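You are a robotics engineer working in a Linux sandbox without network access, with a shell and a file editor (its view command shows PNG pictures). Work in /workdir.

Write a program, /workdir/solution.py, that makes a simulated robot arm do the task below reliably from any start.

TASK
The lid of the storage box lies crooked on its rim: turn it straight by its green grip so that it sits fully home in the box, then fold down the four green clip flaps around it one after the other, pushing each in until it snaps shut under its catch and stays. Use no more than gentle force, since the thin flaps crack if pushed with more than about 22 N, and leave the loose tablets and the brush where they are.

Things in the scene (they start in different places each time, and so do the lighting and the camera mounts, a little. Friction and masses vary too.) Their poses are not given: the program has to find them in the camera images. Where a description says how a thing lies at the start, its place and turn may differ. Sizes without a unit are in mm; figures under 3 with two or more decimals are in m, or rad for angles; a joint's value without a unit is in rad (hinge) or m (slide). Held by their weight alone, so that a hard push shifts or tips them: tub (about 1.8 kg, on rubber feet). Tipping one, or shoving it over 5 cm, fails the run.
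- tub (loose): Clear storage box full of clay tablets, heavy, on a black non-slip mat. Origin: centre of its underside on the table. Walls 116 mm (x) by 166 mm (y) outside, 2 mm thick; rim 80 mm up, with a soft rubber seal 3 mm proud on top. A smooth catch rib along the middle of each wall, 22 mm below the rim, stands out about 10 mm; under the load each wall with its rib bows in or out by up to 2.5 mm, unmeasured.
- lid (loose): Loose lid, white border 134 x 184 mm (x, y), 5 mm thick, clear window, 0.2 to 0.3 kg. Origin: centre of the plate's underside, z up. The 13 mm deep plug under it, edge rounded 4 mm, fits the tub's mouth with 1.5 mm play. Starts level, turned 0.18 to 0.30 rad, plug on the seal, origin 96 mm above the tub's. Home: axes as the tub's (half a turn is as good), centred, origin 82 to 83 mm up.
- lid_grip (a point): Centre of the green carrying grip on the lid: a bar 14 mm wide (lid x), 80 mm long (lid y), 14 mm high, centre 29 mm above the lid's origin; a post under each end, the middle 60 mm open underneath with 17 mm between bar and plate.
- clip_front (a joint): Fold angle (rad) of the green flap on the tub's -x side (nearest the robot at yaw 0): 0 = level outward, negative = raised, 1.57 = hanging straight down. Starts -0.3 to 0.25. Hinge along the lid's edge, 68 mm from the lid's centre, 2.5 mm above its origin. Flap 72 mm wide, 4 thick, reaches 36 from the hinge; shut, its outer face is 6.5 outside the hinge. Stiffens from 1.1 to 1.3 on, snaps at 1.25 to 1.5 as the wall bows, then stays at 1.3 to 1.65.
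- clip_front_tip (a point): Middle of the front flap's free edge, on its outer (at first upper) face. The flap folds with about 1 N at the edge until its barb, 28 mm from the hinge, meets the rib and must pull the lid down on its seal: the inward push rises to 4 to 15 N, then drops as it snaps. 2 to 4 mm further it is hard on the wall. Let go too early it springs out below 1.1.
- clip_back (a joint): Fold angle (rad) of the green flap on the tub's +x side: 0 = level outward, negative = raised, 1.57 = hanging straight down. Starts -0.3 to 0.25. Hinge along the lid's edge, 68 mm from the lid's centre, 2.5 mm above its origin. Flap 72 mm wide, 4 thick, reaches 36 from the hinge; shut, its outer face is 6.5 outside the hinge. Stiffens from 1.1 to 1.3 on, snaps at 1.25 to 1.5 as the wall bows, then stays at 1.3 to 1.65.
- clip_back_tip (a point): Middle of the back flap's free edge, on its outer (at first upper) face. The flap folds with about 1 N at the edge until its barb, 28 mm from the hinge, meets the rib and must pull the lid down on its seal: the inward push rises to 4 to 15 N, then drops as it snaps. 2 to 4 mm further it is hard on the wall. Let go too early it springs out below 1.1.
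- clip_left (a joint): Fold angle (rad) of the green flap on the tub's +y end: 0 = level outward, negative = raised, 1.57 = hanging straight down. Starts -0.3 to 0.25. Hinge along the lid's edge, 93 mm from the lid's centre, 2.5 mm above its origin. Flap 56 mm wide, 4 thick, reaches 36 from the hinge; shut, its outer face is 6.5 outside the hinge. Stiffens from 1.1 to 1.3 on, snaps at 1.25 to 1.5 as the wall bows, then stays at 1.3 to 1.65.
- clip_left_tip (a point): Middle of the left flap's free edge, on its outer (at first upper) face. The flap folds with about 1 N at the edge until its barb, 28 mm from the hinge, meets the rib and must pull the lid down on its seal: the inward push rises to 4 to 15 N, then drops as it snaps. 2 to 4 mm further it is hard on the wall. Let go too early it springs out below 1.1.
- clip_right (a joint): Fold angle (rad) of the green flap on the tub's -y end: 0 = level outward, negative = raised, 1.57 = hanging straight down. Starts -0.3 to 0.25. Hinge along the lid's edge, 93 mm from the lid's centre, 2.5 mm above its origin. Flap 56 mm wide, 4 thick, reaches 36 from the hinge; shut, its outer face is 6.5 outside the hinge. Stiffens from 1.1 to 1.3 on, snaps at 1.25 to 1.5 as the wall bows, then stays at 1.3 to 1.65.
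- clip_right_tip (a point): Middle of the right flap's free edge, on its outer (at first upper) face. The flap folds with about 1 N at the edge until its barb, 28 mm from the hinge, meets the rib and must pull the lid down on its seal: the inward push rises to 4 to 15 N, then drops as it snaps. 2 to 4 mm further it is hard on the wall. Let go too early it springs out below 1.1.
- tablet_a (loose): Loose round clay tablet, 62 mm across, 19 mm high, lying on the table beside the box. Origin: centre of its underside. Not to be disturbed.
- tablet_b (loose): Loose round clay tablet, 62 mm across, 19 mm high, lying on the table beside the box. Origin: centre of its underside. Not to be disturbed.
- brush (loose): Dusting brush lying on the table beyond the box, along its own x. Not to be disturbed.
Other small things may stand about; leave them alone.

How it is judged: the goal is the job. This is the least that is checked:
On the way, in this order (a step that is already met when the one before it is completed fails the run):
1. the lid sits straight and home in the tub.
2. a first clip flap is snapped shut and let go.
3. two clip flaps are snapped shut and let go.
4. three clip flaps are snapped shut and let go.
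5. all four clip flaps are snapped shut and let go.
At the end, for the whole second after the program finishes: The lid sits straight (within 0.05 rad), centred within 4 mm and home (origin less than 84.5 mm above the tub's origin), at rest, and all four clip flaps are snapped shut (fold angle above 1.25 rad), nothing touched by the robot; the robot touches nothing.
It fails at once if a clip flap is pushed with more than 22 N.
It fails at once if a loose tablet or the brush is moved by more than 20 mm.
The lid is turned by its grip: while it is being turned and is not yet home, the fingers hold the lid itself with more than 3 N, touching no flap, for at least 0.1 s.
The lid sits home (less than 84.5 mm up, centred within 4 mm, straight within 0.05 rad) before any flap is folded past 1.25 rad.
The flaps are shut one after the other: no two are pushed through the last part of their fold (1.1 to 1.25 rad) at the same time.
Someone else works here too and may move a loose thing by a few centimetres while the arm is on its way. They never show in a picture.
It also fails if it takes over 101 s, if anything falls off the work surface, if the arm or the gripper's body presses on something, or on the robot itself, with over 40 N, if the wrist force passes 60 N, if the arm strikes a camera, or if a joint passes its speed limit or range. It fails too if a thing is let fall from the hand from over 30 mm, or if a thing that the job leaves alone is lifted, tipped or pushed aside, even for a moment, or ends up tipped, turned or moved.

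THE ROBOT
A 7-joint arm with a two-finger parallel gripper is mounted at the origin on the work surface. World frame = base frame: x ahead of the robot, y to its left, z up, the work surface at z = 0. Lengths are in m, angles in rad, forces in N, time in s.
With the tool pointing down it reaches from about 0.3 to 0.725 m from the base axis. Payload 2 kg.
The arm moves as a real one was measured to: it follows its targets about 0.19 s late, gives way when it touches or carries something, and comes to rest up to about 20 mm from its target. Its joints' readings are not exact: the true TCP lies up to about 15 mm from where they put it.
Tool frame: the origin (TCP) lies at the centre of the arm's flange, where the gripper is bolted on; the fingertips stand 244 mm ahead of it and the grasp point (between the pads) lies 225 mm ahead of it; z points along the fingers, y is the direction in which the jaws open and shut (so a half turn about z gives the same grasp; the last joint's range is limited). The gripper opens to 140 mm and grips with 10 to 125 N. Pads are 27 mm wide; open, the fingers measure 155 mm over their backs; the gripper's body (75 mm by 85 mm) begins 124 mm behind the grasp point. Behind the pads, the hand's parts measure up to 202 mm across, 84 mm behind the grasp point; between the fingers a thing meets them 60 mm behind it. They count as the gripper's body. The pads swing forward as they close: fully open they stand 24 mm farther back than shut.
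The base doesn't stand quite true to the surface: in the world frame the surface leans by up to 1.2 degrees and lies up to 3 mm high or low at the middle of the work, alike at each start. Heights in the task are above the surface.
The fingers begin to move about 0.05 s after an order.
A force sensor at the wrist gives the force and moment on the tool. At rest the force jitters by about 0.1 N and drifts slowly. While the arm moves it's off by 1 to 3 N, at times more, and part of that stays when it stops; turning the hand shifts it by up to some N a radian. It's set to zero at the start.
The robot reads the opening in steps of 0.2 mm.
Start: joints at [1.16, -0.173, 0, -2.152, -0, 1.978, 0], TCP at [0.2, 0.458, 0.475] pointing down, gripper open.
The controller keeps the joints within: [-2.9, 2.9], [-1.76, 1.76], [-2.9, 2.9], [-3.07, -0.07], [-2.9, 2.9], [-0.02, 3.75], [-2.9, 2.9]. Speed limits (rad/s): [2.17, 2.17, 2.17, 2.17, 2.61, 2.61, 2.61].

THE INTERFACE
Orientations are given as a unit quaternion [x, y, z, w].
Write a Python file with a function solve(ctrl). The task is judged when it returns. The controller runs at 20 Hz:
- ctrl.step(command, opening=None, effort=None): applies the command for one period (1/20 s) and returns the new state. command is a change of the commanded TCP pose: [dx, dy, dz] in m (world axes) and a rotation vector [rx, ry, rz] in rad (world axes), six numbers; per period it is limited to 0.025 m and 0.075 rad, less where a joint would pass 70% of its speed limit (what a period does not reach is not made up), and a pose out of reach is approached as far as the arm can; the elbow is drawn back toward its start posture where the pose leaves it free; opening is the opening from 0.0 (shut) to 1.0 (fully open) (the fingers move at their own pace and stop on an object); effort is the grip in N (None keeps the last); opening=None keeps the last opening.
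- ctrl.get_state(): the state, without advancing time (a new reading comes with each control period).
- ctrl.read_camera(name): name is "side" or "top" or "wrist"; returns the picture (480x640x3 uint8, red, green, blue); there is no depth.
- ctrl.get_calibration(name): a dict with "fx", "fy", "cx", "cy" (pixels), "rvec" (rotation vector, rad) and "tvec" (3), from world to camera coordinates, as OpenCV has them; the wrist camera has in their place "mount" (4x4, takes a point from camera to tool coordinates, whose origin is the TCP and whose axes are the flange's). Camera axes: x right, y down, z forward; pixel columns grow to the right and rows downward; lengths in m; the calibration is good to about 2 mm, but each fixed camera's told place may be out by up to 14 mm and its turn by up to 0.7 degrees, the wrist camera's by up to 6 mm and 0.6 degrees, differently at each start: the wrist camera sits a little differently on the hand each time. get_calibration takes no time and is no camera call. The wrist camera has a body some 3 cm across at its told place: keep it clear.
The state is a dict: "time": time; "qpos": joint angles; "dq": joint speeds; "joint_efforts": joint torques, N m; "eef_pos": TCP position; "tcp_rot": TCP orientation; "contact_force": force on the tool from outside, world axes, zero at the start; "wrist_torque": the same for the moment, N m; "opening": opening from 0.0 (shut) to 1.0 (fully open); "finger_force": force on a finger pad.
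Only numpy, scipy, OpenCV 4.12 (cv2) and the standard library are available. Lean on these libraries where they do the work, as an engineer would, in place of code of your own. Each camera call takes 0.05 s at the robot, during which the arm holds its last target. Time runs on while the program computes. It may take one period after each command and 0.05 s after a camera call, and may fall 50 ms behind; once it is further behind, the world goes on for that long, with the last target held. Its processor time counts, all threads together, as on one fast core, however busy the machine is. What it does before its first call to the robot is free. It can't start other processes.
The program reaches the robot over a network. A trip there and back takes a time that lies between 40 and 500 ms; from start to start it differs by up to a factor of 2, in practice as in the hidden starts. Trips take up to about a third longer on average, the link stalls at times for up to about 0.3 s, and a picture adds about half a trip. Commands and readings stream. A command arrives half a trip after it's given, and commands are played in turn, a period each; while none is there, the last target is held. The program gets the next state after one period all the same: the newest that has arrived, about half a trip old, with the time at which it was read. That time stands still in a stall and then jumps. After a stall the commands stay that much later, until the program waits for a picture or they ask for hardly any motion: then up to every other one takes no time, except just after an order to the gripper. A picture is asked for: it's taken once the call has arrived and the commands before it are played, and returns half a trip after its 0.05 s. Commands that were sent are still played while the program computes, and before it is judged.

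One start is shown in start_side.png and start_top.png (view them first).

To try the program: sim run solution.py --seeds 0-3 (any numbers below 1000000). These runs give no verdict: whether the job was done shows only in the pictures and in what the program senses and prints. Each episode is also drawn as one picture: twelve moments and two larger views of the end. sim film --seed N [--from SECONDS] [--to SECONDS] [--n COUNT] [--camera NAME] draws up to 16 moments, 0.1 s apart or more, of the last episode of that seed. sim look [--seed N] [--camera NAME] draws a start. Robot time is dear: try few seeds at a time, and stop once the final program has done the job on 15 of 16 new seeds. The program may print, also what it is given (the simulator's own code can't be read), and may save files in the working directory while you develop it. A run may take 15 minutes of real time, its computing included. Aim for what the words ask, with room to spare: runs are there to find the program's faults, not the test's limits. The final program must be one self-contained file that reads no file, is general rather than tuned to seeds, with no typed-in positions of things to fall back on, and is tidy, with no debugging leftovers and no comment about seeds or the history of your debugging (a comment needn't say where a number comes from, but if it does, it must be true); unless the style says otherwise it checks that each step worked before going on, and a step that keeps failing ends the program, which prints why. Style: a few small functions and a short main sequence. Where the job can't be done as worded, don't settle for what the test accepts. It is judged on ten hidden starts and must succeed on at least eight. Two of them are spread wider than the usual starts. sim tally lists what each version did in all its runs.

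View /workdir/start_side.png

View /workdir/start_top.png

```bash
cd /workdir; ls -la; sim --help; sim run --help; sim look --help; sim film --help; nproc; python3 -V
```

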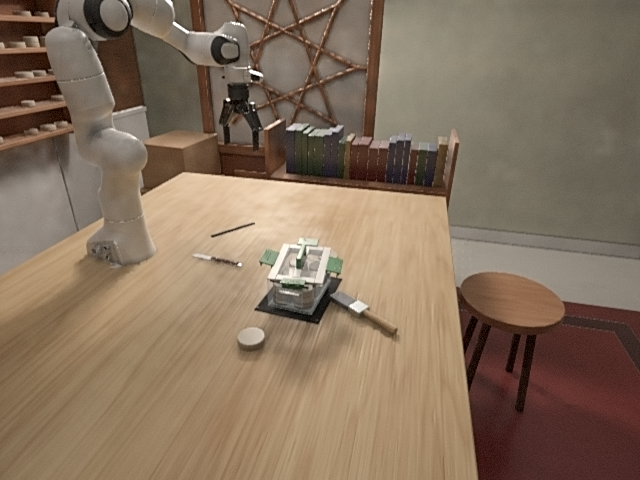

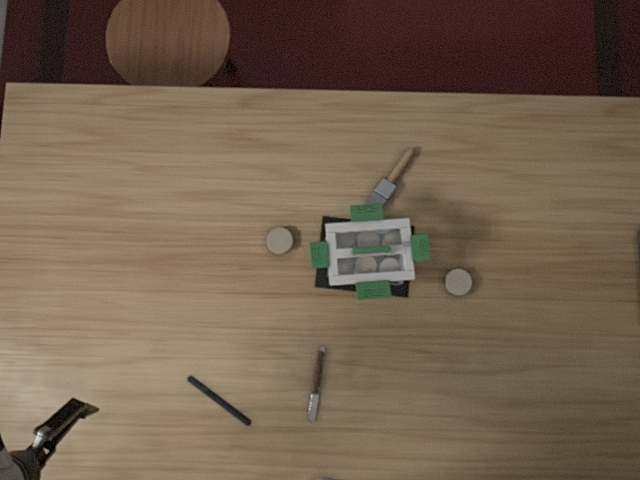

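```text
total 816
drwxr-xr-x  3 agent agent   4096 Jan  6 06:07 .
drwxr-xr-x 23 root  root    4096 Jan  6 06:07 ..
drwxr-xr-x  2 agent agent   4096 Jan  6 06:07 pics
-rw-r--r--  1 agent agent 417401 Jan  1  1970 start_side.png
-rw-r--r--  1 agent agent 403650 Jan  1  1970 start_top.png
usage: sim [-h] {run,look,film,tally} ...

positional arguments:
  {run,look,film,tally}

options:
  -h, --help            show this help message and exit
usage: sim run [-h] [--seeds SEEDS] [--film] program

positional arguments:
  program

options:
  -h, --help     show this help message and exit
  --seeds SEEDS
  --film
usage: sim look [-h] [--seed SEED] [--camera CAMERA]

options:
  -h, --help       show this help message and exit
  --seed SEED
  --camera CAMERA
usage: sim film [-h] [--seed SEED] [--from START] [--to STOP] [--n N]
                [--camera CAMERA]

options:
  -h, --help       show this help message and exit
  --seed SEED
  --from START
  --to STOP
  --n N
  --camera CAMERA
4
Python 3.13.15
```

```bash
cd /workdir; for s in 1 2 3 4 5 6; do sim look --seed $s --camera top; done; sim look --seed 1 --camera wrist; sim look --seed 1 --camera side; ls pics; sim tally; python3 -c "import cv2,scipy,numpy; print(cv2.__version__)"; python3 -c "import matplotlib"
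```

```text
picture: /workdir/pics/look_1.png
picture: /workdir/pics/look_2.png
picture: /workdir/pics/look_3.png
picture: /workdir/pics/look_4.png
picture: /workdir/pics/look_5.png
picture: /workdir/pics/look_6.png
picture: /workdir/pics/look_7.png
picture: /workdir/pics/look_8.png
look_1.png
look_2.png
look_3.png
look_4.png
look_5.png
look_6.png
look_7.png
look_8.png
no runs yet
4.12.0
Traceback (most recent call last):
  File "<string>", line 1, in <module>
    import matplotlib
ModuleNotFoundError: No module named 'matplotlib'
```

```bash
cd /workdir; python3 -c "
import cv2,numpy as np
a=[cv2.imread(f'pics/look_{i}.png') for i in range(1,9)]
print([x.shape for x in a])
cv2.imwrite('m.png',np.vstack([np.hstack(a[0:3]),np.hstack(a[3:6]),np.hstack([a[6],a[7],a[7]*0])]))"
```

View /workdir/m.png

```text
[(480, 640, 3), (480, 640, 3), (480, 640, 3), (480, 640, 3), (480, 640, 3), (480, 640, 3), (480, 640, 3), (480, 640, 3)]
```

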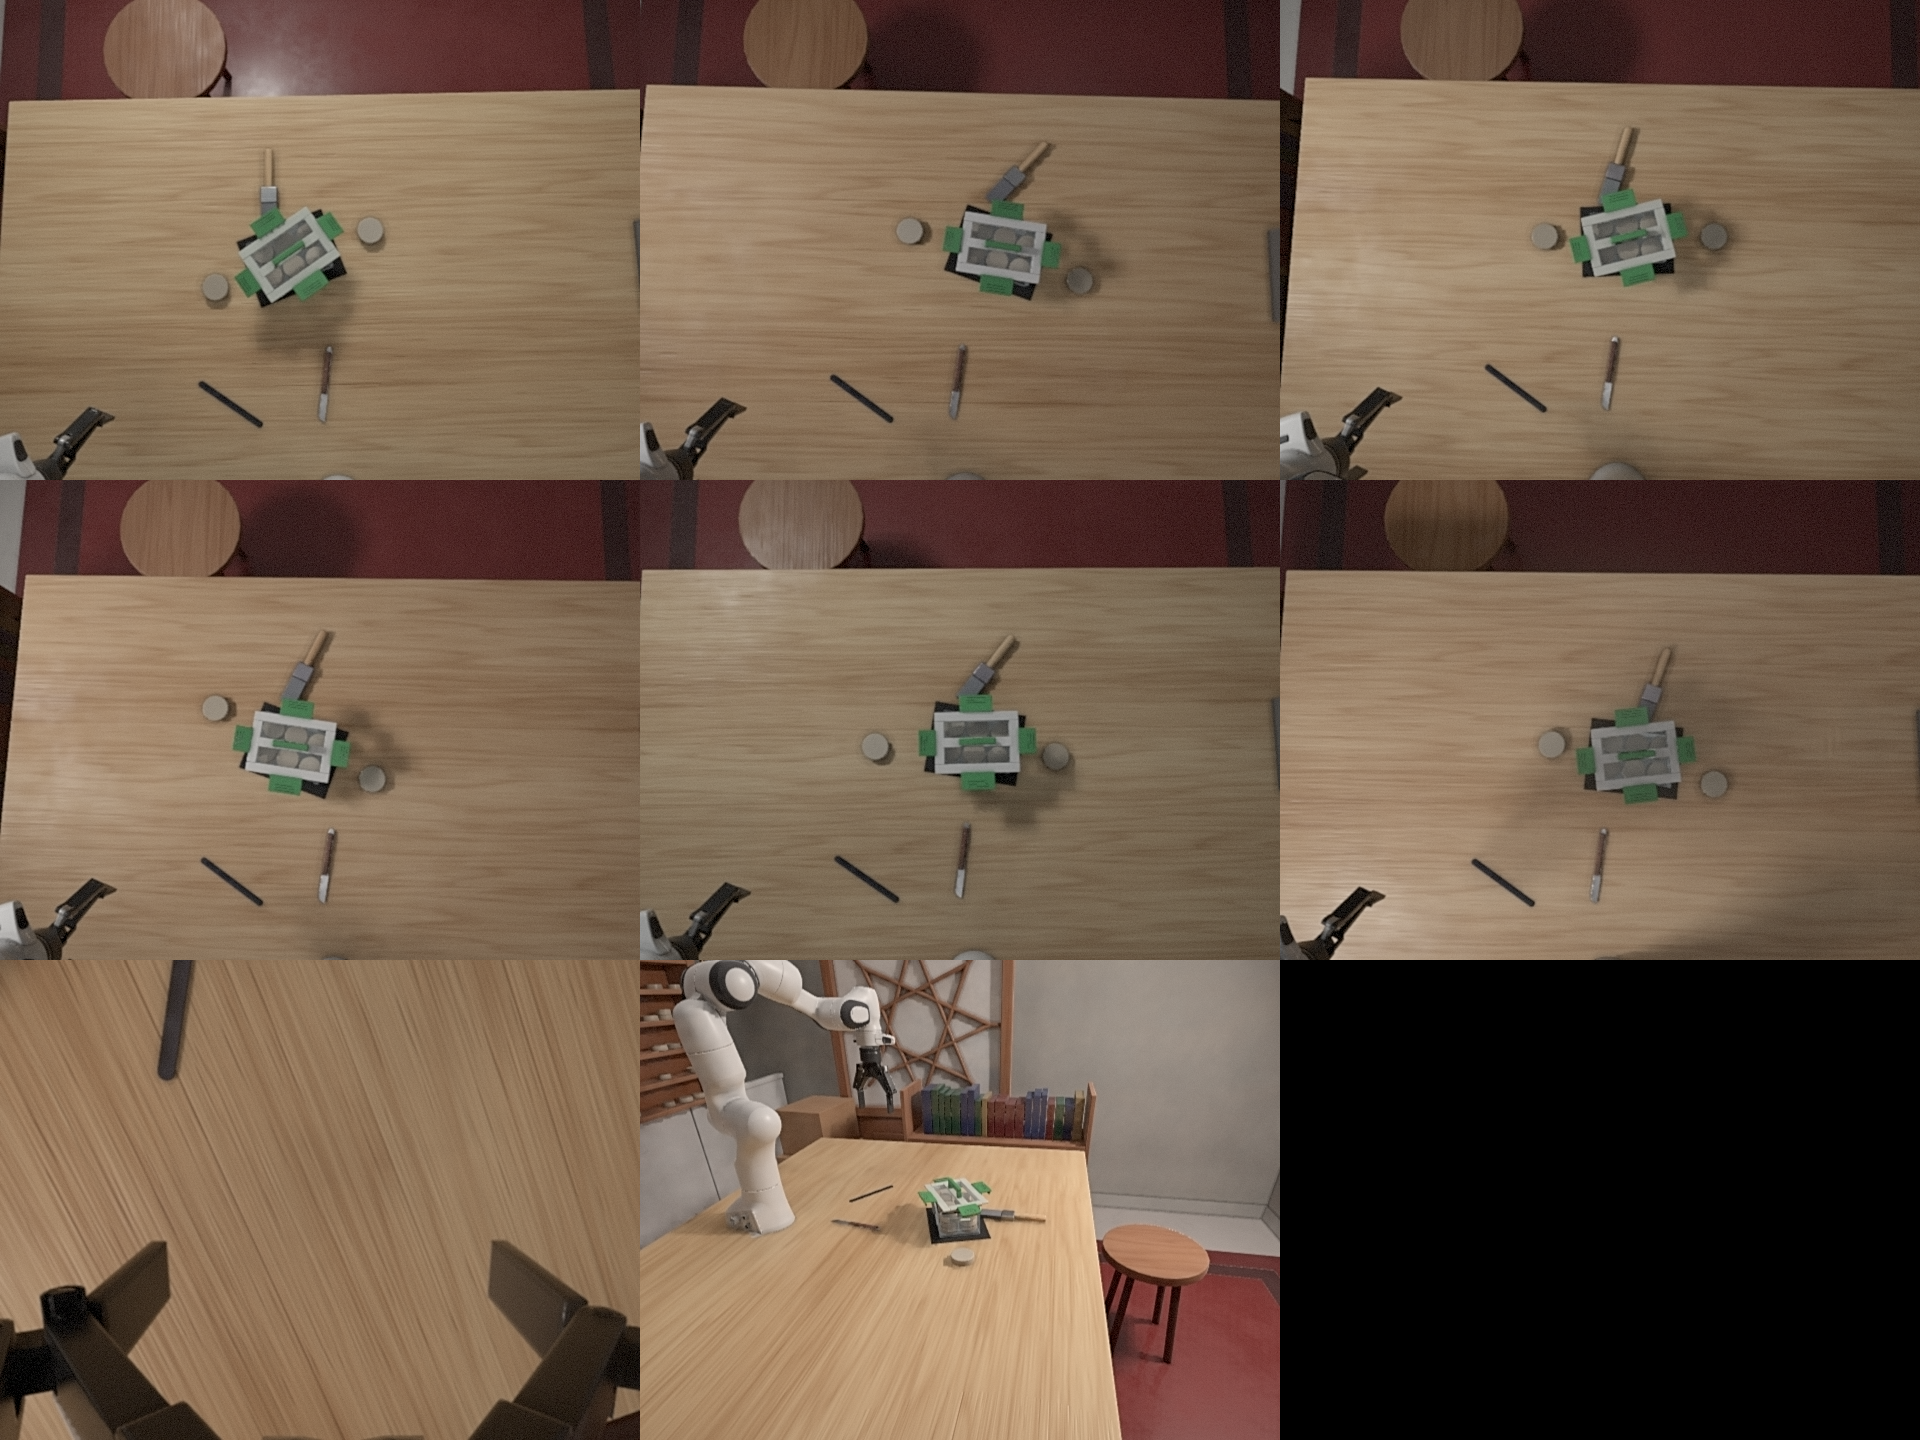

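```bash
cd /workdir; mkdir -p d; cat > e1.py <<'E'
import numpy as np, cv2, pickle
from scipy.spatial.transform import Rotation as R
np.set_printoptions(precision=4,suppress=True,linewidth=200)
def solve(ctrl):
    for n in ('top','side','wrist'): print(n,ctrl.get_calibration(n))
    s=ctrl.get_state(); print(s)
    img=ctrl.read_camera('top'); c=ctrl.get_calibration('top')
    hsv=cv2.cvtColor(cv2.GaussianBlur(img,(3,3),0),cv2.COLOR_RGB2HSV)
    m=cv2.inRange(hsv,(45,70,40),(85,255,255)); v,u=np.nonzero(m)
    Rm=R.from_rotvec(np.ravel(c['rvec'])).as_matrix(); o=-Rm.T@np.ravel(c['tvec'])
    d=Rm.T@np.array([(u.mean()-c['cx'])/c['fx'],(v.mean()-c['cy'])/c['fy'],1]); p=o+d*(0.1-o[2])/d[2]
    print(o,p)
    cp=np.array(s['eef_pos']); cr=R.from_quat(s['tcp_rot']); log=[]; pics=[]
    def go(P,Q,T,op=None):
        nonlocal cp,cr
        p0,r0=cp.copy(),cr; n=int(T*20); rv=(Q*r0.inv()).as_rotvec()
        for i in range(1,n+1):
            a=i/n; a=a*a*(3-2*a); pn=p0+a*(P-p0); rn=R.from_rotvec(a*rv)*r0
            s=ctrl.step(np.r_[pn-cp,(rn*cr.inv()).as_rotvec()],opening=op); cp,cr=pn,rn; log.append((cp,cr.as_quat(),s))
        for i in range(25):
            s=ctrl.step(np.zeros(6)); log.append((cp,cr.as_quat(),s))
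        print(round(s['time'],2),'err',s['eef_pos']-cp,(R.from_quat(s['tcp_rot'])*cr.inv()).as_rotvec(),'F',s['contact_force'],'q',s['qpos'])
        pics.append((ctrl.read_camera('wrist'),ctrl.read_camera('side'),ctrl.read_camera('top'),ctrl.get_state()))
    D=lambda y:R.from_euler('z',y)*R.from_euler('x',np.pi)
    go(np.r_[p[:2],0.50],D(np.pi/2),3)
    go(np.r_[p[:2],0.42],D(np.pi/2),1)
    go(np.r_[p[:2],0.42],D(np.pi/2),1,0.0)
    go(np.r_[p[:2],0.50],D(0),2,0.0)
    go(np.r_[p[:2],0.50],D(-np.pi/2),2,0.3)
    go(np.r_[p[:2],0.58],D(-np.pi/2),1,1)
    pickle.dump((log,pics,{n:ctrl.get_calibration(n) for n in ('top','side','wrist')}),open('d/e1.pkl','wb'))
E
sim run e1.py --seeds 1
```

```text
seed 1: ran (22.71 s)
  peaks (forces smoothed over 0.04 s; joint_speed as a share of its limit): {'wrist_N': 0.71, 'joint_speed': 0.45}
  printed:
    top {'fx': 525.0536993048295, 'fy': 525.0536993048295, 'cx': 326.6495997500624, 'cy': 237.41679773107592, 'rvec': array([ 2.1354, -2.1794,  0.1169]), 'tvec': array([0.0434, 0.5991, 1.1913])}
    side {'fx': 414.58535782805797, 'fy': 414.58535782805797, 'cx': 319.57312316349, 'cy': 245.0737900749285, 'rvec': array([ 2.0423,  0.1941, -0.1743]), 'tvec': array([-0.5903,  0.0548,  1.2965])}
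    wrist {'fx': 477.7790346041731, 'fy': 477.7790346041731, 'cx': 318.75984459765334, 'cy': 241.69859985671263, 'mount': array([[ 0.0007,  0.9771,  0.2126, -0.0715],
           [-1.    ,  0.0008, -0.0004,  0.0084],
           [-0.0006, -0.2126,  0.9771,  0.0203],
           [ 0.    ,  0.    ,  0.    ,  1.    ]])}
    {'time': 0.0, 'qpos': array([ 1.16  , -0.1705,  0.    , -2.1526,  0.    ,  1.9784, -0.    ]), 'dq': array([-0.0032,  0.0002,  0.0036,  0.0029,  0.002 ,  0.003 ,  0.0019]), 'joint_efforts': array([ -0.3318, -26.114 ,  -0.5354,  24.2426,   0.6561,   2.6495,  -0.0268]), 'eef_pos': array([0.1998, 0.4586, 0.4733]), 'tcp_rot': array([ 0.8365,  0.548 , -0.0015,  0.001 ]), 'contact_force': array([0., 0., 0.]), 'wrist_torque': array([ 0.0023, -0.0052,  0.0015]), 'finger_force': 0.0, 'opening': 0.9999428571428571}
    [0.4572 0.0226 1.2531] [0.5556 0.1144 0.1   ]
    4.39 err [-0.0048  0.0004 -0.0049] [-0.0032 -0.0131 -0.0145] F [ 0.3072  1.0359 -0.3684] q [ 0.4834  0.0032 -0.2775 -1.9011 -0.0054  1.9164 -1.3486]
    7.25 err [ 0.0001  0.0015 -0.0019] [-0.0133  0.0167 -0.0144] F [0.4057 0.7863 0.0555] q [ 0.3378  0.0764 -0.134  -2.0041  0.0008  2.0606 -1.3527]
    10.12 err [ 0.0002  0.0015 -0.0021] [-0.0087  0.0179 -0.0137] F [0.3344 0.7881 0.5082] q [ 0.2757  0.0764 -0.0711 -2.0041  0.0008  2.061  -1.3527]
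    14.0 err [ 0.0026 -0.     -0.0085] [ 0.0018 -0.0126  0.023 ] F [-1.5995  0.0744  0.1245] q [ 0.2531  0.0263 -0.0514 -1.8823  0.0008  1.9213  0.1785]
    17.84 err [ 0.0019 -0.0001 -0.0089] [ 0.0009 -0.0061  0.0224] F [-2.6068  2.6896  0.0158] q [ 0.2412  0.0263 -0.0393 -1.8817  0.0008  1.9141  1.75  ]
    20.73 err [ 0.0003 -0.0004 -0.006 ] [ 0.0018 -0.0078  0.0226] F [-2.5618  2.0584 -0.1575] q [ 0.2339  0.0148 -0.0319 -1.6846  0.0008  1.7074  1.7501]
seed 1 drawn, picture: /workdir/pics/film_1_1.png
1 run
```

```bash
cd /workdir; python3 -c "
import cv2,numpy as np,pickle
log,pics,cal=pickle.load(open('d/e1.pkl','rb'))
a=[p[0][...,::-1] for p in pics]
cv2.imwrite('m.png',np.vstack([np.hstack(a[0:3]),np.hstack(a[3:6])]))
cv2.imwrite('m2.png',np.hstack([cv2.resize(pics[1][0][...,::-1],None,fx=2,fy=2,interpolation=cv2.INTER_CUBIC),cv2.resize(pics[2][1][60:380,190:400,::-1],None,fx=3,fy=3,interpolation=cv2.INTER_CUBIC)]))
np.set_printoptions(precision=4,suppress=True,linewidth=200)
for cp,q,s in log[0:180:3]: print(round(s['time'],2),cp,s['eef_pos']-cp,s['contact_force'],round(s['opening'],3))
"
```

View /workdir/m.png

View /workdir/m2.png

```text
0.2 [0.2001 0.4583 0.4733] [-0.0003  0.0003 -0.    ] [-0.0823 -0.0217 -0.0846] 1.0
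0.34 [0.2043 0.4542 0.4736] [-0.0045  0.0044 -0.0003] [ 0.1211 -0.1124  0.1826] 1.0
0.48 [0.2132 0.4457 0.4743] [-0.0134  0.0129 -0.001 ] [-0.1034  0.0604  0.021 ] 1.0
0.64 [0.2261 0.4331 0.4752] [-0.0238  0.0242 -0.0023] [-0.4046  0.4267 -0.0032] 1.0
0.78 [0.2426 0.4172 0.4765] [-0.0323  0.0361 -0.0047] [-0.6352  0.9502 -0.3345] 1.0
0.95 [0.2622 0.3983 0.4779] [-0.0353  0.0442 -0.0073] [-0.3546  1.0236 -0.1772] 1.0
1.09 [0.2842 0.3769 0.4796] [-0.0396  0.051  -0.008 ] [-0.672   0.895   0.0409] 1.0
1.25 [0.3082 0.3537 0.4814] [-0.0415  0.0537 -0.0077] [-0.0008  0.5276  0.2201] 1.0
1.38 [0.3336 0.3292 0.4833] [-0.0467  0.0587 -0.0078] [0.5969 0.9917 0.4191] 1.0
1.54 [0.3599 0.3037 0.4853] [-0.0472  0.0588 -0.0078] [0.2236 0.7597 0.1746] 1.0
1.69 [0.3866 0.2779 0.4873] [-0.0486  0.0592 -0.008 ] [0.1368 0.3657 0.0571] 1.0
1.85 [0.413  0.2523 0.4893] [-0.0496  0.057  -0.0097] [0.6044 1.0565 1.3945] 1.0
2.0 [0.4388 0.2274 0.4912] [-0.0521  0.0535 -0.0116] [ 0.3598  0.6936 -0.5747] 1.0
2.14 [0.4633 0.2037 0.4931] [-0.0554  0.05   -0.0102] [ 0.1243  1.598  -0.4067] 1.0
2.29 [0.4861 0.1817 0.4948] [-0.0554  0.0448 -0.0076] [1.0206 0.9452 0.5799] 1.0
2.44 [0.5065 0.1619 0.4963] [-0.0528  0.0402 -0.0066] [-0.0143  0.3629  0.073 ] 1.0
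2.58 [0.5241 0.1449 0.4976] [-0.0493  0.0364 -0.0066] [ 0.7365  1.1832 -0.1361] 1.0
2.73 [0.5383 0.1312 0.4987] [-0.0441  0.0316 -0.0067] [ 0.5572 -0.1919  0.0084] 1.0
2.89 [0.5486 0.1212 0.4995] [-0.0345  0.0231 -0.0062] [0.1908 0.7446 0.1892] 1.0
3.04 [0.5544 0.1156 0.4999] [-0.0255  0.0153 -0.0057] [ 0.7319  0.3188 -0.2171] 1.0
3.19 [0.5556 0.1144 0.5   ] [-0.0152  0.0059 -0.0053] [ 0.9739  0.2776 -0.485 ] 1.0
3.34 [0.5556 0.1144 0.5   ] [-0.0078 -0.0004 -0.0052] [ 0.3622  0.4211 -0.2706] 1.0
3.5 [0.5556 0.1144 0.5   ] [-0.005  -0.0013 -0.0052] [ 0.6492  0.9025 -0.143 ] 1.0
3.65 [0.5556 0.1144 0.5   ] [-0.0048  0.0001 -0.0051] [ 0.5767  0.9525 -0.3441] 1.0
3.8 [0.5556 0.1144 0.5   ] [-0.0049  0.0007 -0.0049] [ 0.6797  1.0687 -0.3707] 1.0
3.94 [0.5556 0.1144 0.5   ] [-0.0048  0.0005 -0.0048] [ 0.5935  0.9996 -0.3492] 1.0
4.08 [0.5556 0.1144 0.5   ] [-0.0048  0.0003 -0.0048] [ 0.4886  0.9887 -0.2486] 1.0
4.24 [0.5556 0.1144 0.5   ] [-0.0048  0.0003 -0.0049] [ 0.5445  1.178  -0.2999] 1.0
4.39 [0.5556 0.1144 0.5   ] [-0.0048  0.0004 -0.0049] [ 0.3072  1.0359 -0.3684] 1.0
5.15 [0.5556 0.1144 0.4951] [-0.0048  0.0003 -0.    ] [ 0.416   1.045  -0.1387] 1.0
5.29 [0.5556 0.1144 0.4827] [-0.0047  0.0004  0.0123] [0.1773 0.9745 0.0127] 1.0
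5.46 [0.5556 0.1144 0.466 ] [-0.0038  0.0006  0.0257] [0.3863 0.572  0.5536] 1.0
5.6 [0.5556 0.1144 0.4482] [-0.0024  0.001   0.0356] [0.0352 1.1499 0.4993] 1.0
5.76 [0.5556 0.1144 0.4325] [-0.0009  0.0015  0.0356] [0.5249 0.854  0.3675] 1.0
5.9 [0.5556 0.1144 0.4222] [-0.0002  0.0017  0.0281] [ 0.142   1.1694 -0.0687] 1.0
6.05 [0.5556 0.1144 0.42  ] [0.0001 0.0017 0.0132] [1.0409 0.3684 0.1812] 1.0
6.21 [0.5556 0.1144 0.42  ] [-0.      0.0017  0.0014] [ 0.2458  0.9191 -0.3552] 1.0
6.36 [0.5556 0.1144 0.42  ] [-0.0002  0.0016 -0.0017] [ 0.1207  0.9439 -0.2674] 1.0
6.49 [0.5556 0.1144 0.42  ] [-0.      0.0016 -0.0017] [ 0.2956  0.8075 -0.1898] 1.0
6.66 [0.5556 0.1144 0.42  ] [ 0.      0.0015 -0.0017] [ 0.3359  0.8647 -0.1082] 1.0
6.81 [0.5556 0.1144 0.42  ] [ 0.      0.0015 -0.0018] [ 0.5671  1.0517 -0.0543] 1.0
6.96 [0.5556 0.1144 0.42  ] [ 0.0001  0.0015 -0.0018] [0.4702 1.1008 0.0814] 1.0
7.1 [0.5556 0.1144 0.42  ] [ 0.0001  0.0015 -0.0018] [ 0.6043  0.7857 -0.0239] 1.0
7.25 [0.5556 0.1144 0.42  ] [ 0.0001  0.0015 -0.0019] [0.4057 0.7863 0.0555] 1.0
8.03 [0.5556 0.1144 0.42  ] [ 0.0001  0.0015 -0.0019] [0.4155 0.8592 0.0127] 0.993
8.17 [0.5556 0.1144 0.42  ] [ 0.0001  0.0015 -0.0019] [ 0.4983  0.8105 -0.1392] 0.751
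8.32 [0.5556 0.1144 0.42  ] [ 0.0001  0.0016 -0.0019] [ 0.2987  0.6663 -0.0402] 0.484
8.47 [0.5556 0.1144 0.42  ] [ 0.0001  0.0015 -0.002 ] [0.5192 0.6839 0.0869] 0.2
8.62 [0.5556 0.1144 0.42  ] [ 0.0001  0.0015 -0.002 ] [0.6098 0.5664 0.3198] 0.0
8.77 [0.5556 0.1144 0.42  ] [ 0.0001  0.0015 -0.002 ] [0.5363 0.6085 0.3624] 0.0
8.91 [0.5556 0.1144 0.42  ] [ 0.0002  0.0015 -0.002 ] [0.3044 0.693  0.1798] 0.0
9.07 [0.5556 0.1144 0.42  ] [ 0.0002  0.0015 -0.002 ] [0.2525 0.857  0.2475] 0.0
9.22 [0.5556 0.1144 0.42  ] [ 0.0002  0.0015 -0.002 ] [0.4567 0.6923 0.3476] 0.0
9.38 [0.5556 0.1144 0.42  ] [ 0.0002  0.0015 -0.0021] [0.284  0.3774 0.37  ] 0.0
9.52 [0.5556 0.1144 0.42  ] [ 0.0002  0.0015 -0.0021] [0.355  0.7445 0.3543] 0.0
9.68 [0.5556 0.1144 0.42  ] [ 0.0002  0.0015 -0.0021] [0.5338 0.8735 0.3463] 0.0
9.81 [0.5556 0.1144 0.42  ] [ 0.0002  0.0015 -0.0021] [0.3762 0.6792 0.4028] 0.0
9.97 [0.5556 0.1144 0.42  ] [ 0.0002  0.0015 -0.0021] [0.2738 0.668  0.2747] 0.0
10.12 [0.5556 0.1144 0.42  ] [ 0.0002  0.0015 -0.0021] [0.3344 0.7881 0.5082] 0.0
10.89 [0.5556 0.1144 0.4213] [ 0.0002  0.0015 -0.0034] [0.3965 0.7528 0.3037] 0.0
```

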